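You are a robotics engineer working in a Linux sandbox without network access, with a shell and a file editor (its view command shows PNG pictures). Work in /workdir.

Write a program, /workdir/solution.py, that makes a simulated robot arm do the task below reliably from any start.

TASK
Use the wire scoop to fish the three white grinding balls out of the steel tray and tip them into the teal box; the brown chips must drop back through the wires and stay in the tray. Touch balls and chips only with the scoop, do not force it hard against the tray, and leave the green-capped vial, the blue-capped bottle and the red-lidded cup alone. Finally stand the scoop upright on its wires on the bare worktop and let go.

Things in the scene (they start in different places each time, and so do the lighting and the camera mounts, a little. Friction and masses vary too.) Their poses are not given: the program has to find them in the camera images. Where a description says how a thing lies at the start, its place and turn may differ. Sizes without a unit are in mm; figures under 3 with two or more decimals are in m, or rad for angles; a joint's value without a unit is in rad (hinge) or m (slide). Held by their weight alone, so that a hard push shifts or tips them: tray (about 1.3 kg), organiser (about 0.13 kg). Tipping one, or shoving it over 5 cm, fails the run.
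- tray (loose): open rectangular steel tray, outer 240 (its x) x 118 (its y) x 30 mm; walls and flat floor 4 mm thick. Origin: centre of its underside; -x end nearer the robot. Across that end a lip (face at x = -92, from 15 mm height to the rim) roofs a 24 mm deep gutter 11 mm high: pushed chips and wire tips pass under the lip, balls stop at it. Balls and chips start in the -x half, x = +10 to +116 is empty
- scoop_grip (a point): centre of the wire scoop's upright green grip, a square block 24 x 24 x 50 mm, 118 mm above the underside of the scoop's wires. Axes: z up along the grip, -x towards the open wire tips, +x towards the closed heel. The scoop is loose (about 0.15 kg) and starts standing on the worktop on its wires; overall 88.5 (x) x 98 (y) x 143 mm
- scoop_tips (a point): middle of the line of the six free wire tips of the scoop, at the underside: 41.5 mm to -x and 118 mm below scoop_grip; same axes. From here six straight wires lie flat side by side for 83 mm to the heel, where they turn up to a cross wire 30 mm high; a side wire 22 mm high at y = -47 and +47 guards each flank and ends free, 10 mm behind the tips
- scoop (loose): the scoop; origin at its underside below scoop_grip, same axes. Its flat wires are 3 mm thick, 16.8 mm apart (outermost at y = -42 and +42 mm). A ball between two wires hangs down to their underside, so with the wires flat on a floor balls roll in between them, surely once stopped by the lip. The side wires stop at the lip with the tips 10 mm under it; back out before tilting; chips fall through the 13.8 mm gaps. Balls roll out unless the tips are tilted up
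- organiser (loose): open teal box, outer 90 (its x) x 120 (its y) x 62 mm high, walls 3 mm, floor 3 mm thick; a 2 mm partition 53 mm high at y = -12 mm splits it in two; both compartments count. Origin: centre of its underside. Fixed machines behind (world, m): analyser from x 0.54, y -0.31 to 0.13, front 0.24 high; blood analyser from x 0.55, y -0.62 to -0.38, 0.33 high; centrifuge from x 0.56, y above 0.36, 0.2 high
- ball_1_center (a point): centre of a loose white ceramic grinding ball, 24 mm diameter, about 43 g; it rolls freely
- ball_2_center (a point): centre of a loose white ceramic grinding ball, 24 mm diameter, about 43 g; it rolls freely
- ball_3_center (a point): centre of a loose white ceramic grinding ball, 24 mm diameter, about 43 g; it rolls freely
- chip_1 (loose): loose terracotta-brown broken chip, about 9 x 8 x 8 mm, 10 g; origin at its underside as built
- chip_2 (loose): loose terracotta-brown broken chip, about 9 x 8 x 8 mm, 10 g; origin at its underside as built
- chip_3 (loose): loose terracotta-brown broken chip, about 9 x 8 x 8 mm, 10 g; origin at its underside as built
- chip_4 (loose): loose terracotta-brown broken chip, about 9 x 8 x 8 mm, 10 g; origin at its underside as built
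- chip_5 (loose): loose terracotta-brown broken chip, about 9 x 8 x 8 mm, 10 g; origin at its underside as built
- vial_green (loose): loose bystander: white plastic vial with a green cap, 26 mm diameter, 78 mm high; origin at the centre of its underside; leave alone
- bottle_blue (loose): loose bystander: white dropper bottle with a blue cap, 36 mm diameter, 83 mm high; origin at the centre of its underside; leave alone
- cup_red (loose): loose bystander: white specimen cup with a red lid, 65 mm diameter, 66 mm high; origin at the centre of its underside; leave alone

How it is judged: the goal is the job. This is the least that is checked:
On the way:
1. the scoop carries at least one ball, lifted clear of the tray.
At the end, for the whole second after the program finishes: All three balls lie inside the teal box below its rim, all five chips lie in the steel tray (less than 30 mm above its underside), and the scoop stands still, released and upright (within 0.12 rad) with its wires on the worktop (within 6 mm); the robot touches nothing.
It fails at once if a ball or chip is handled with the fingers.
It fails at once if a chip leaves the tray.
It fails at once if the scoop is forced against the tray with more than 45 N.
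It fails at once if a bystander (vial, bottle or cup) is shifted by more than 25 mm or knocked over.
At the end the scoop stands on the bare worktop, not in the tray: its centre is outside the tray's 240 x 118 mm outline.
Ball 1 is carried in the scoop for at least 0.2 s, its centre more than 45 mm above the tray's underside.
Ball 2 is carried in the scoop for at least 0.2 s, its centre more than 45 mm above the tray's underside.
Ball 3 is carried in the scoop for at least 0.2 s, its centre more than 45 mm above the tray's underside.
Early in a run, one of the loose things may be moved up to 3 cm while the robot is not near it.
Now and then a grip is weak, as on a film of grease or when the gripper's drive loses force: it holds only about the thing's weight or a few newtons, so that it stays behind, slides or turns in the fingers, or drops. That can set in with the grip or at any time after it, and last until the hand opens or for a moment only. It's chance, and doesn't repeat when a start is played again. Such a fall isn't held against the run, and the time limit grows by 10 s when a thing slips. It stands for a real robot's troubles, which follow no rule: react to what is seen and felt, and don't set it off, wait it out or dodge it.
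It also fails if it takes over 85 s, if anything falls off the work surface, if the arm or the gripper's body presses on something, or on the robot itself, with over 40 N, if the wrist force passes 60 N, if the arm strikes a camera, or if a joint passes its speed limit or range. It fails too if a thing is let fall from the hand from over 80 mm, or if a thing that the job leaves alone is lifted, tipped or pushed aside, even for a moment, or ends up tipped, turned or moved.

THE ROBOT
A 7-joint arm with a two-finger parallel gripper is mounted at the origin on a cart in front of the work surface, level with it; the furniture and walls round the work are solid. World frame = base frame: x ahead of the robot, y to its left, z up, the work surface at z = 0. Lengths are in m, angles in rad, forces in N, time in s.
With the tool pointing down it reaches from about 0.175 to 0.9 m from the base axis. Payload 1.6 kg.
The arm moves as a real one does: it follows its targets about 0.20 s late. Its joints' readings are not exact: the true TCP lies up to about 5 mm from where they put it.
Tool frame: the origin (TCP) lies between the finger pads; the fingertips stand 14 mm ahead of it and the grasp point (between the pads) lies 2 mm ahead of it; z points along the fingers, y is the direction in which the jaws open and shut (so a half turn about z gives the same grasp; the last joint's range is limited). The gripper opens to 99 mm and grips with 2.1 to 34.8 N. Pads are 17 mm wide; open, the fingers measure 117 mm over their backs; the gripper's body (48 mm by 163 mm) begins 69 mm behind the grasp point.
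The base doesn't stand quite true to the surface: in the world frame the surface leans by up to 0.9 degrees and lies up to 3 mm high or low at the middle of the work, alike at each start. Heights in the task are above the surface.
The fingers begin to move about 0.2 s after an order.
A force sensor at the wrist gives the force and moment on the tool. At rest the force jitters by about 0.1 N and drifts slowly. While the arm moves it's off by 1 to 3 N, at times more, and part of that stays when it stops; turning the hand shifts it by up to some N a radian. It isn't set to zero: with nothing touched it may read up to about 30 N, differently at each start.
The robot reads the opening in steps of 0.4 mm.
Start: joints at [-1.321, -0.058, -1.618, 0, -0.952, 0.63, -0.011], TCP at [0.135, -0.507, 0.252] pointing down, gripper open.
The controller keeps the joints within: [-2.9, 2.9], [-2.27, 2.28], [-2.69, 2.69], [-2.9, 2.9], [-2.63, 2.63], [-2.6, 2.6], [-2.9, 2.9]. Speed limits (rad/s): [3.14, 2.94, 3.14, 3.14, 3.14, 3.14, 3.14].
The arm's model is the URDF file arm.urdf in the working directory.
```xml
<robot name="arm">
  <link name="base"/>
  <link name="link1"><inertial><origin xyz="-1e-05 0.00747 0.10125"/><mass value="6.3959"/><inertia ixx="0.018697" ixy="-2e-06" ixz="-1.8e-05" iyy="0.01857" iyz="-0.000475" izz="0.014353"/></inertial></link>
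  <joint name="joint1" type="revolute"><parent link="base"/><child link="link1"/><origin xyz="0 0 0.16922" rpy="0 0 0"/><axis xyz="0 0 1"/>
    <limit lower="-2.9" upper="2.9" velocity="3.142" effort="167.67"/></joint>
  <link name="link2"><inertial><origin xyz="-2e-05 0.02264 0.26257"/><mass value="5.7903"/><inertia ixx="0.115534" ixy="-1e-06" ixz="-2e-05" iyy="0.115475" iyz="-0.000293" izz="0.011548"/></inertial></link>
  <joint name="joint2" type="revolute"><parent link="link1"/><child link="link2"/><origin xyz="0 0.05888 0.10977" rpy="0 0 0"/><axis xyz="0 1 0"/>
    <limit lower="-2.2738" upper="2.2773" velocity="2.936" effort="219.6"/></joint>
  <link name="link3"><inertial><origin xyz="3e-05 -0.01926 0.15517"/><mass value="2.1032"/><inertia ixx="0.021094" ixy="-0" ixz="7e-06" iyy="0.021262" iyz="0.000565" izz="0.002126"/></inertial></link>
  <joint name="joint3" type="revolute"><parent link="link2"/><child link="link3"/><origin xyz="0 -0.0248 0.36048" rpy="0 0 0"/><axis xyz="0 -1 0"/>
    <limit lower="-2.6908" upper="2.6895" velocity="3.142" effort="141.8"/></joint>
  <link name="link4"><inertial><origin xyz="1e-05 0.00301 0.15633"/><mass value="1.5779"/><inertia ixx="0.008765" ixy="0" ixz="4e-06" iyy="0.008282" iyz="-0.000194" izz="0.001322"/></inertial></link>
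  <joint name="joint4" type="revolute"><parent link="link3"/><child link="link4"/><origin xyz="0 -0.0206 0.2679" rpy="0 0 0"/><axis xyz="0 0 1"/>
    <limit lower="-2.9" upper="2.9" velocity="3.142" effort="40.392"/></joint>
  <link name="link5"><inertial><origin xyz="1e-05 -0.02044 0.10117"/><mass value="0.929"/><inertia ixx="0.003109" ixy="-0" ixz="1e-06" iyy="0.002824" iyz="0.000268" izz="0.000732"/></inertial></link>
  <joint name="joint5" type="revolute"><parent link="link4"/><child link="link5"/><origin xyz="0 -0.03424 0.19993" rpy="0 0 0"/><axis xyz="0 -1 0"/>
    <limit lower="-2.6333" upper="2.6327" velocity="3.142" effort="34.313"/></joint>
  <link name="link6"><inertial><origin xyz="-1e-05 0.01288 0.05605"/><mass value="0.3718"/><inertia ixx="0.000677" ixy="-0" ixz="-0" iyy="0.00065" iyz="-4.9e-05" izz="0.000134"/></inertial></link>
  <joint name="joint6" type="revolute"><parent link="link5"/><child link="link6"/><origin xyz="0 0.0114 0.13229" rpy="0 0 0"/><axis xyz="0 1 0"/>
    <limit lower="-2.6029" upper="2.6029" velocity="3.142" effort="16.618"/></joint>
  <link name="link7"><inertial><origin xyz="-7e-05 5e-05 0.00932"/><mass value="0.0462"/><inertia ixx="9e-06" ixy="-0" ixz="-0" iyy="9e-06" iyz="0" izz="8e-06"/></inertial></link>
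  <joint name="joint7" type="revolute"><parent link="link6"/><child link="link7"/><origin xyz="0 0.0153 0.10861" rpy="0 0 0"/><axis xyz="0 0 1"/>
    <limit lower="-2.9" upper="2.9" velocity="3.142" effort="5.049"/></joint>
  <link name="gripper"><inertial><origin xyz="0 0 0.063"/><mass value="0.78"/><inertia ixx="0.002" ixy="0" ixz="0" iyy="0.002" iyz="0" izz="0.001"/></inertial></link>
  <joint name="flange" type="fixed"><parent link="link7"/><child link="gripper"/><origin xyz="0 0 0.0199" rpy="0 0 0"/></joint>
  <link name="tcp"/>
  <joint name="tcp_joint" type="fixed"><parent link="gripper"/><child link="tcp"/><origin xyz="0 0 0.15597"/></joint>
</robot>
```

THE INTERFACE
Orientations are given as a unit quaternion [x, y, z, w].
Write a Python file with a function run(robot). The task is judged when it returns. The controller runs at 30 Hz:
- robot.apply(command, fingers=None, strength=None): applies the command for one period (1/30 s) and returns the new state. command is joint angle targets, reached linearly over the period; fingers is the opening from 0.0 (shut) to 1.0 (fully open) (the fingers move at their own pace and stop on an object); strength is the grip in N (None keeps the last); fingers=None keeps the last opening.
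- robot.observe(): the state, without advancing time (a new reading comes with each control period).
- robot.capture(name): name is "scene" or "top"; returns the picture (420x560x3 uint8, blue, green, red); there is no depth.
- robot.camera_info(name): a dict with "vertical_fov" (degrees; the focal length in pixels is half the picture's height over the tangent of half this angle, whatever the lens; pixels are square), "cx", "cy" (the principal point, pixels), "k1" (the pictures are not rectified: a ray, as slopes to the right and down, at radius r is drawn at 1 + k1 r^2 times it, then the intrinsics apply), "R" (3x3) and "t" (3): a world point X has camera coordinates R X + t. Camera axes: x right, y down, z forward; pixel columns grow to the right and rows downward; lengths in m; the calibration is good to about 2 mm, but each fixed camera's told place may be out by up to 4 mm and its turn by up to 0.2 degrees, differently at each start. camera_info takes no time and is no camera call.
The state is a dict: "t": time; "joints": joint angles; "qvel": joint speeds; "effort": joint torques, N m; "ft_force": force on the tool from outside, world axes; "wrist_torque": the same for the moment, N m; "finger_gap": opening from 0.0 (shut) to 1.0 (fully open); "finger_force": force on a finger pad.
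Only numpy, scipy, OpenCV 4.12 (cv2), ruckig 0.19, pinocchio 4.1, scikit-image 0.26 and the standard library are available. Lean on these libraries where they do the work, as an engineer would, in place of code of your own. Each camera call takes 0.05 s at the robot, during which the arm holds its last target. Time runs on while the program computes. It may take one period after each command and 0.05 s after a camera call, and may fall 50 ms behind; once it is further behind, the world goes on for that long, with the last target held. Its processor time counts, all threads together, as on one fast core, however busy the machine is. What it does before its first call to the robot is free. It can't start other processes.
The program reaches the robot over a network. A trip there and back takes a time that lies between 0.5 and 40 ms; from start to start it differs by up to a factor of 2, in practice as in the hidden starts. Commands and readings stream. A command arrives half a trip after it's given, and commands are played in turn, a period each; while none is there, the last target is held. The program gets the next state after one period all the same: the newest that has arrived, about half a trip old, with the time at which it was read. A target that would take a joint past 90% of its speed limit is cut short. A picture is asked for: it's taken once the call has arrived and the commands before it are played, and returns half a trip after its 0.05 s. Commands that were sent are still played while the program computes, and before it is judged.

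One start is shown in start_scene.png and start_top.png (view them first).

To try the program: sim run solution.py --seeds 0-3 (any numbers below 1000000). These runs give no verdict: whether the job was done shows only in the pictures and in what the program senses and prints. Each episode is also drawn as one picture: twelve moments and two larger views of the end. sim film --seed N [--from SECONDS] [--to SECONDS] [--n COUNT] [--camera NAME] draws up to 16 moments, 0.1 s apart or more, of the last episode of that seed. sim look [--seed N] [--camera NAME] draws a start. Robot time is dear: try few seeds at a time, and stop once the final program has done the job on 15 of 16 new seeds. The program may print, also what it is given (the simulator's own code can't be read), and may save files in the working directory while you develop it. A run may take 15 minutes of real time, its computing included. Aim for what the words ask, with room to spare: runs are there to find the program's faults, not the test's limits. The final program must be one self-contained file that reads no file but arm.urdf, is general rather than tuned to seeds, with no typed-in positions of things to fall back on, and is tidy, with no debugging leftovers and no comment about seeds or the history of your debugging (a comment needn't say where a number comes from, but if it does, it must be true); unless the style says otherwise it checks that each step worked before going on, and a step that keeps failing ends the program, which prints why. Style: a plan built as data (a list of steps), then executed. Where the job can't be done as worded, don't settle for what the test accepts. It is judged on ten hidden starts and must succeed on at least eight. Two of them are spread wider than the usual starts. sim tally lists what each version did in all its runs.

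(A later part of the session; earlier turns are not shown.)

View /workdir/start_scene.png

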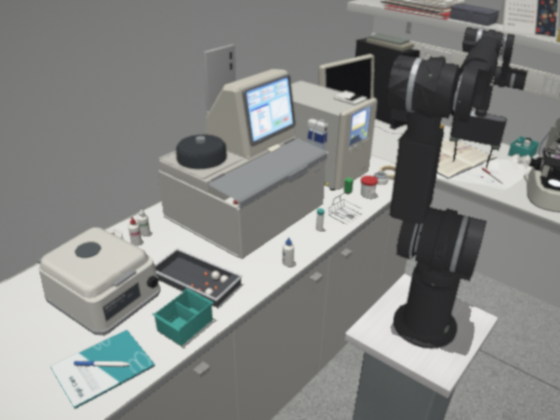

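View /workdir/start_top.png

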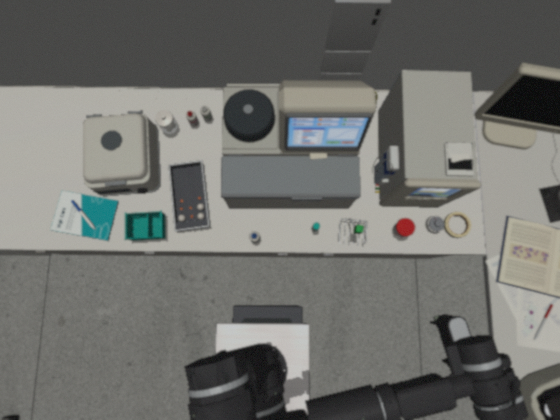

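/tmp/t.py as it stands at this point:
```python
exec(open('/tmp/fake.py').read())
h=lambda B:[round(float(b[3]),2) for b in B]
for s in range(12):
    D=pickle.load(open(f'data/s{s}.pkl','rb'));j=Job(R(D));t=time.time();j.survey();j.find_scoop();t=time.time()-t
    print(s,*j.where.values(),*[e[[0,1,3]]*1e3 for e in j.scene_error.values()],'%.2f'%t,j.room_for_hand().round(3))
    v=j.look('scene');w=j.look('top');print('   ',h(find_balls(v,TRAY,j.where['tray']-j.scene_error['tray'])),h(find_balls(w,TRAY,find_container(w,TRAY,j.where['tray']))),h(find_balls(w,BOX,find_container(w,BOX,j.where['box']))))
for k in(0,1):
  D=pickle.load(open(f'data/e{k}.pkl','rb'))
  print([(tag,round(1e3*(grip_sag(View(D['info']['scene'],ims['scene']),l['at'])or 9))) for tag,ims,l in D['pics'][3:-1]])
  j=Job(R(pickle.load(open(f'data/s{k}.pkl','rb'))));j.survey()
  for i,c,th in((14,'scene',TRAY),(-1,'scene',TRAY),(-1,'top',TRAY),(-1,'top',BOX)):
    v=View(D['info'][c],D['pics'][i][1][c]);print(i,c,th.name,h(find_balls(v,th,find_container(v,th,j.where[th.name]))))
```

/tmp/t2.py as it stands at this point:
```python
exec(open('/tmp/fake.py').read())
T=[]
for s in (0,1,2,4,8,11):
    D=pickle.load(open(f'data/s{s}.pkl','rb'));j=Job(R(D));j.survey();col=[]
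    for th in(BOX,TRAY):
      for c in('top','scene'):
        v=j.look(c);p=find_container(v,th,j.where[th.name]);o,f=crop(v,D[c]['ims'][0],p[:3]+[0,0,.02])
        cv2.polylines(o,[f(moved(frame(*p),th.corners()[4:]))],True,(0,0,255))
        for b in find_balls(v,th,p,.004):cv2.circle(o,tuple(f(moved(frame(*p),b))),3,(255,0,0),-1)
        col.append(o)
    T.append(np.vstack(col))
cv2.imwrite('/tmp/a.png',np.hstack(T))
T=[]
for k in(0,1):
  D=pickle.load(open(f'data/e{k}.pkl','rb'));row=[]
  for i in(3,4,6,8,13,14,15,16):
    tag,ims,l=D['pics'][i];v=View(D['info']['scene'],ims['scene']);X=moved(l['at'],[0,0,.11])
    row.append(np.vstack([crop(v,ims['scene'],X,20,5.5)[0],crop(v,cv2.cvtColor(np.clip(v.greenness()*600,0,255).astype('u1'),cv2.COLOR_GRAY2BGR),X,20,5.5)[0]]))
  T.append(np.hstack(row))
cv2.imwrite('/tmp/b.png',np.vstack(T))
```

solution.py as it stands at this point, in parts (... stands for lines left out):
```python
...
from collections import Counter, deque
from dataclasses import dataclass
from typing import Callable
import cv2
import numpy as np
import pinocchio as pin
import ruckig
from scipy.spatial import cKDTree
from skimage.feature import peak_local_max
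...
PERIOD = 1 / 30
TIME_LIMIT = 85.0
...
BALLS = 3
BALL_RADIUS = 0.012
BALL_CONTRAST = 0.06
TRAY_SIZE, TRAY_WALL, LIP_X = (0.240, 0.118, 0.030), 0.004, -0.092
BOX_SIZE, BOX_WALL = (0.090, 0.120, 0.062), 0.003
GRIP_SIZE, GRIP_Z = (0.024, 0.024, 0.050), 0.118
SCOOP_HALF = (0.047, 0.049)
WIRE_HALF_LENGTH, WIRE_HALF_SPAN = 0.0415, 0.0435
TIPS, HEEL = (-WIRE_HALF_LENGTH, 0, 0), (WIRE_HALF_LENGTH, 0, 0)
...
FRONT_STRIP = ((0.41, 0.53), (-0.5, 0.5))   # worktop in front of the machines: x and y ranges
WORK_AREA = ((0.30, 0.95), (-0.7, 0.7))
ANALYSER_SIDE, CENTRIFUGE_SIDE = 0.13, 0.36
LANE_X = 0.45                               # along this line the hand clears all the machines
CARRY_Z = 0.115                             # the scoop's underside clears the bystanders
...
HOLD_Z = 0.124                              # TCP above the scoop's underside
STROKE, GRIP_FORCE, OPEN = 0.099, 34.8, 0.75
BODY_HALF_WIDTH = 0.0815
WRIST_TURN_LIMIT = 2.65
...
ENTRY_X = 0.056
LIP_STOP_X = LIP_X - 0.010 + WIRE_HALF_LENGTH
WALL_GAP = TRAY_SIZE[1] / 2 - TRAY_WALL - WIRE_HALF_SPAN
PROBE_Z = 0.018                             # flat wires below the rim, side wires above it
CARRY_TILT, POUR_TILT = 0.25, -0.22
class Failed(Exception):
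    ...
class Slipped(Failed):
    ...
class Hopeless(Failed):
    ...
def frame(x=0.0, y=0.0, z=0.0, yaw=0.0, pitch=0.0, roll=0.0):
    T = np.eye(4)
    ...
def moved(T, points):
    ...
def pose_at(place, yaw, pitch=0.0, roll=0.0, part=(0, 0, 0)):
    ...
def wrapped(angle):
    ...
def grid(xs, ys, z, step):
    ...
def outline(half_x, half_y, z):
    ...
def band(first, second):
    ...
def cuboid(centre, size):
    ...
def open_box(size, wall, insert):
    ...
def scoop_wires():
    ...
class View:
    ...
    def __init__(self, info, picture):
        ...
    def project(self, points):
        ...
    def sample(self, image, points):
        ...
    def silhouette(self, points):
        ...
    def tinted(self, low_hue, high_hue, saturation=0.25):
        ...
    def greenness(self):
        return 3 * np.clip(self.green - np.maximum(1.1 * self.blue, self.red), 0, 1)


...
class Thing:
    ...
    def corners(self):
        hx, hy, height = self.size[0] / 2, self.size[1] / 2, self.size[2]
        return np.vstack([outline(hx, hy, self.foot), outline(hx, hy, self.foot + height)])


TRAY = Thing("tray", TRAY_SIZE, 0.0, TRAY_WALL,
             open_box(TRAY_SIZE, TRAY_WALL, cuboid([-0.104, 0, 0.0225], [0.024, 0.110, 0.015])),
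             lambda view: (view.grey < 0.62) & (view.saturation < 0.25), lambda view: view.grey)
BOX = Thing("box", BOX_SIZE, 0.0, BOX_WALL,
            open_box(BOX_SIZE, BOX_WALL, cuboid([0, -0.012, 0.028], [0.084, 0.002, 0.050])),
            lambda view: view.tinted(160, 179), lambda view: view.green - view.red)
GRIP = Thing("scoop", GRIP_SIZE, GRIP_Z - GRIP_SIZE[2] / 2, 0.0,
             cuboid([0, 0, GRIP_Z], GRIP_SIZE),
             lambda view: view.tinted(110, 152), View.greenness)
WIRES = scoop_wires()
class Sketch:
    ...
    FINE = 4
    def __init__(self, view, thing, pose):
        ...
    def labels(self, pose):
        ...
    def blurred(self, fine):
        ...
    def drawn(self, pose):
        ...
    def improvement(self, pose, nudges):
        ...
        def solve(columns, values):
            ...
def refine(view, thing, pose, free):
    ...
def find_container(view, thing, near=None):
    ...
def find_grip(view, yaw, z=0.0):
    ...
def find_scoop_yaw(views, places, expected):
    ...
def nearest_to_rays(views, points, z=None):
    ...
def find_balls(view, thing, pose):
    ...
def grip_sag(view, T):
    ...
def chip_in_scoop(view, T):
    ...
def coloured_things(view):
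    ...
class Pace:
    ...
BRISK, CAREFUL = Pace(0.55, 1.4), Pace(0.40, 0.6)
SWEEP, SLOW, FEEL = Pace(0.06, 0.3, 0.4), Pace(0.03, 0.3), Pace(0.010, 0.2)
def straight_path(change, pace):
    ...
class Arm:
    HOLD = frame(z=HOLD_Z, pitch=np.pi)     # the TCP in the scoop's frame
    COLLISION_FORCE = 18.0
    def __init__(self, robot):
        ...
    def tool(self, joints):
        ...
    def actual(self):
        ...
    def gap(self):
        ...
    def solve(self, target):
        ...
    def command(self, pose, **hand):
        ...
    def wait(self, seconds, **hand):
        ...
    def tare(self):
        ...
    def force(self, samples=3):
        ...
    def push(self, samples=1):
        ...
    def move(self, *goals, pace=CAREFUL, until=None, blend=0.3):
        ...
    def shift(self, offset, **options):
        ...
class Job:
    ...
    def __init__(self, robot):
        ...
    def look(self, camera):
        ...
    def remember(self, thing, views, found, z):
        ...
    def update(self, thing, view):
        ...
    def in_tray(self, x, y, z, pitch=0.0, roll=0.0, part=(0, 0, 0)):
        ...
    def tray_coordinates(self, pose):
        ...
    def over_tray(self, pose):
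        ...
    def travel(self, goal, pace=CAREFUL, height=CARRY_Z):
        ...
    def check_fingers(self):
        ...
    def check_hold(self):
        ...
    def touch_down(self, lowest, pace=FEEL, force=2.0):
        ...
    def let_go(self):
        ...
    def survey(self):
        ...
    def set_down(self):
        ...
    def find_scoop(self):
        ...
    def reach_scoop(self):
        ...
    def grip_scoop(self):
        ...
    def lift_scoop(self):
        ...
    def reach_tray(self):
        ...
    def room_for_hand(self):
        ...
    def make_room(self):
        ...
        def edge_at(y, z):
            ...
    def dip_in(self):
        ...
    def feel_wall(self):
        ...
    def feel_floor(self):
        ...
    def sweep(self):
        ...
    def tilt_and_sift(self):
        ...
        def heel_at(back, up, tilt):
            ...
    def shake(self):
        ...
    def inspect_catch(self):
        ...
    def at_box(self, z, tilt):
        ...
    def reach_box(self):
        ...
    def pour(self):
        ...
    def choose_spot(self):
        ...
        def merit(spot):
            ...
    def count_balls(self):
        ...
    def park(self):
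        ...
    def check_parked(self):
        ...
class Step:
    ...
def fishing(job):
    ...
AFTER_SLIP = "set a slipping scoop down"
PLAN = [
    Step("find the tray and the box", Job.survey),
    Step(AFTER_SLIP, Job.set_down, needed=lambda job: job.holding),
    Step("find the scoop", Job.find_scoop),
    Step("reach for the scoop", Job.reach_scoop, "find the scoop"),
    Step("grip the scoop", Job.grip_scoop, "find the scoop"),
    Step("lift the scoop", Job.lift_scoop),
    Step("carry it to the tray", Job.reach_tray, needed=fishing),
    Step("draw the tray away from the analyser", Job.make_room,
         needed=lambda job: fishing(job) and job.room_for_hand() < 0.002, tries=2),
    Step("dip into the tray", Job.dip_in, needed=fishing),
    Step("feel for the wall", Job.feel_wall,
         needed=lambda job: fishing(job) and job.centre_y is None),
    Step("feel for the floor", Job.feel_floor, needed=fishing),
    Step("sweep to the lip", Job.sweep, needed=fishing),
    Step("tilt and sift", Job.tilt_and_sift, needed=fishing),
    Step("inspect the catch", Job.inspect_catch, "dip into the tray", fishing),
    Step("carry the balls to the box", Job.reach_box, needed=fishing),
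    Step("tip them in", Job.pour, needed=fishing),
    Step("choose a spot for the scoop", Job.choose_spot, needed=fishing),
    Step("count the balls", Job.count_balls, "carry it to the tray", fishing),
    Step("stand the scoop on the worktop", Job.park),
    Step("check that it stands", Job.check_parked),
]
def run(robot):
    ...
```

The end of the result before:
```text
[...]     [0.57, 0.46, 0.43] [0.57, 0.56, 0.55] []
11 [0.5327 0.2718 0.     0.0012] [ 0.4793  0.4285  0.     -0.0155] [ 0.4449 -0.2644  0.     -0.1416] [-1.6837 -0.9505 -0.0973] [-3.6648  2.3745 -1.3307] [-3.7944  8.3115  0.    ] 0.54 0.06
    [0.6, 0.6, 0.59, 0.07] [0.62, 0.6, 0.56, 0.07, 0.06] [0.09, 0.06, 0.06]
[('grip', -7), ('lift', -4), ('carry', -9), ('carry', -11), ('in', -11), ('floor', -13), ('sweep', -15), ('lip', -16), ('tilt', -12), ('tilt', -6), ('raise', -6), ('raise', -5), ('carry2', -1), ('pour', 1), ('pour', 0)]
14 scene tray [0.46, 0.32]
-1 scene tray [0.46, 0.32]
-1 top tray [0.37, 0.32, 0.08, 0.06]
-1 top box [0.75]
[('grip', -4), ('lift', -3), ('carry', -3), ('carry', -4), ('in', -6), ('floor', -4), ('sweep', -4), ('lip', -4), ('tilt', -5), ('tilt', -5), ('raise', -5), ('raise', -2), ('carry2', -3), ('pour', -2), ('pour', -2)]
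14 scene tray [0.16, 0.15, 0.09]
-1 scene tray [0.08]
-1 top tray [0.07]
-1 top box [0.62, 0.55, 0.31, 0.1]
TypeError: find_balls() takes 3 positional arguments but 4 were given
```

```bash
cd /workdir; python3 - <<'E'
s=open('solution.py').read()
s=s.replace('''        return 3 * np.clip(self.green - np.maximum(1.1 * self.blue, self.red), 0, 1)
''','''        """Positive on the scoop's grip; zero on grey and on teal."""
        lead = self.green - np.maximum(self.blue, self.red)
        return 3 * np.clip(lead - 0.25 * np.maximum(self.blue - self.red, 0), 0, 1)

    def tealness(self):
        """Positive on the box; zero on grey and on the bluer notebook."""
        greener = cv2.GaussianBlur(self.green - self.blue, (0, 0), 1.0) > 0.005
        return (self.green - self.red) * (greener | (self.saturation < 0.3))
''').replace("lambda view: view.green - view.red)","View.tealness)")
open('solution.py','w').write(s)
E
sed -i 's/find_balls(v,th,p,.004)/[b[:3] for b in find_balls(v,th,p) if b[3]>.2]/' /tmp/t2.py; python3 /tmp/t.py | grep -v '^    '; python3 /tmp/t2.py
```

View /tmp/a.png

```text
0 [ 0.5569  0.2382  0.     -0.0004] [ 0.4764  0.4421  0.     -0.0523] [ 0.4455 -0.2627  0.     -0.1116] [ 5.6195 -1.2591  4.3108] [ 4.1743  0.5828 -3.1596] [ 6.6458 -1.6735  0.    ] 0.61 0.027
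1 [0.5388 0.2428 0.     0.1685] [ 0.462  -0.3433  0.      0.1263] [ 0.4845  0.4003  0.     -0.2916] [-2.9267  1.4208  4.2594] [ -5.328    3.835  -20.1236] [-2.773  -0.1013  0.    ] 0.59 0.021
2 [0.5618 0.2452 0.     0.0124] [ 0.5124  0.4511  0.     -0.0076] [ 0.46   -0.4065  0.     -0.2016] [ 4.3683 -4.0882  2.4095] [ 1.1988  4.1453 -2.4464] [ 4.805  -5.4592  0.    ] 0.61 0.033
3 [0.5817 0.248  0.     0.1026] [0.47  0.415 0.    0.099] [ 0.4606 -0.2779  0.     -0.0216] [-3.9997  0.1412  6.2924] [-5.2316  0.677  -5.0216] [-5.1403  5.0965  0.    ] 0.54 0.03
4 [0.5636 0.2619 0.     0.0133] [ 0.4621 -0.2801  0.     -0.0136] [ 0.4773  0.4507  0.     -0.0816] [-3.5711  0.7289  2.1272] [-6.5477  3.4301  1.4785] [-2.048  -1.8828  0.    ] 0.52 0.05
5 [0.6681 0.2237 0.     0.0491] [ 0.4788 -0.3799  0.     -0.0445] [ 0.4723  0.4601  0.     -0.3216] [-5.5781  0.3899  2.3705] [ -7.9242   6.4575 -11.2177] [-3.1337 -1.8637  0.    ] 0.59 0.009
6 [0.6558 0.2589 0.     0.0671] [ 0.472  -0.3501  0.      0.1264] [ 0.461   0.468   0.     -0.3216] [-5.73    1.6906  4.7315] [ -5.6209   3.4466 -11.8258] [-3.823  -1.1547  0.    ] 0.56 0.043
7 [0.6089 0.2703 0.     0.0396] [ 0.4731 -0.2786  0.      0.0754] [0.5093 0.4259 0.     0.2184] [ 2.3502 -0.9064  2.7956] [ 2.5498 -2.998   4.5663] [ 2.6941 -1.4066  0.    ] 0.53 0.056
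8 [0.6461 0.2607 0.     0.1387] [ 0.4619 -0.294   0.     -0.0313] [ 0.4853  0.3917  0.     -0.3216] [-6.749   2.2385  5.2484] [-7.986   6.7949 -5.8768] [-6.671   1.0186  0.    ] 0.56 0.041
9 [0.6553 0.2392 0.     0.1351] [0.497  0.4372 0.     0.0807] [ 0.4671 -0.3151  0.      0.2184] [ 2.8853 -0.6176  4.0042] [ 2.0379 -0.543  -7.9383] [ 4.5354 -1.8044  0.    ] 0.54 0.02
10 [0.6299 0.254  0.     0.0209] [ 0.4781  0.4135  0.     -0.0109] [ 0.4623 -0.3636  0.     -0.0516] [-1.8113  2.1753  4.54  ] [-3.1007  2.7193  0.1251] [-1.6027  3.9159  0.    ] 0.55 0.041
11 [0.5327 0.2718 0.     0.0012] [ 0.4793  0.4286  0.     -0.0158] [ 0.4459 -0.2638  0.     -0.1116] [-1.6837 -0.9505 -0.0973] [-3.6741  2.3522 -1.0141] [-3.7067  5.3587  0.    ] 0.53 0.06
[('grip', -4), ('lift', -2), ('carry', -7), ('carry', -8), ('in', -8), ('floor', -10), ('sweep', -11), ('lip', -13), ('tilt', -9), ('tilt', -4), ('raise', -5), ('raise', -4), ('carry2', 2), ('pour', 2), ('pour', 1)]
14 scene tray [0.46, 0.32]
-1 scene tray [0.46, 0.32]
-1 top tray [0.37, 0.32, 0.08, 0.06]
-1 top box [0.75]
[('grip', -3), ('lift', -2), ('carry', -2), ('carry', -3), ('in', -4), ('floor', -3), ('sweep', -3), ('lip', -3), ('tilt', -4), ('tilt', -4), ('raise', -4), ('raise', -2), ('carry2', -1), ('pour', -2), ('pour', -2)]
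14 scene tray [0.16, 0.15, 0.09]
-1 scene tray [0.08]
-1 top tray [0.07]
-1 top box [0.62, 0.55, 0.31, 0.1]
```

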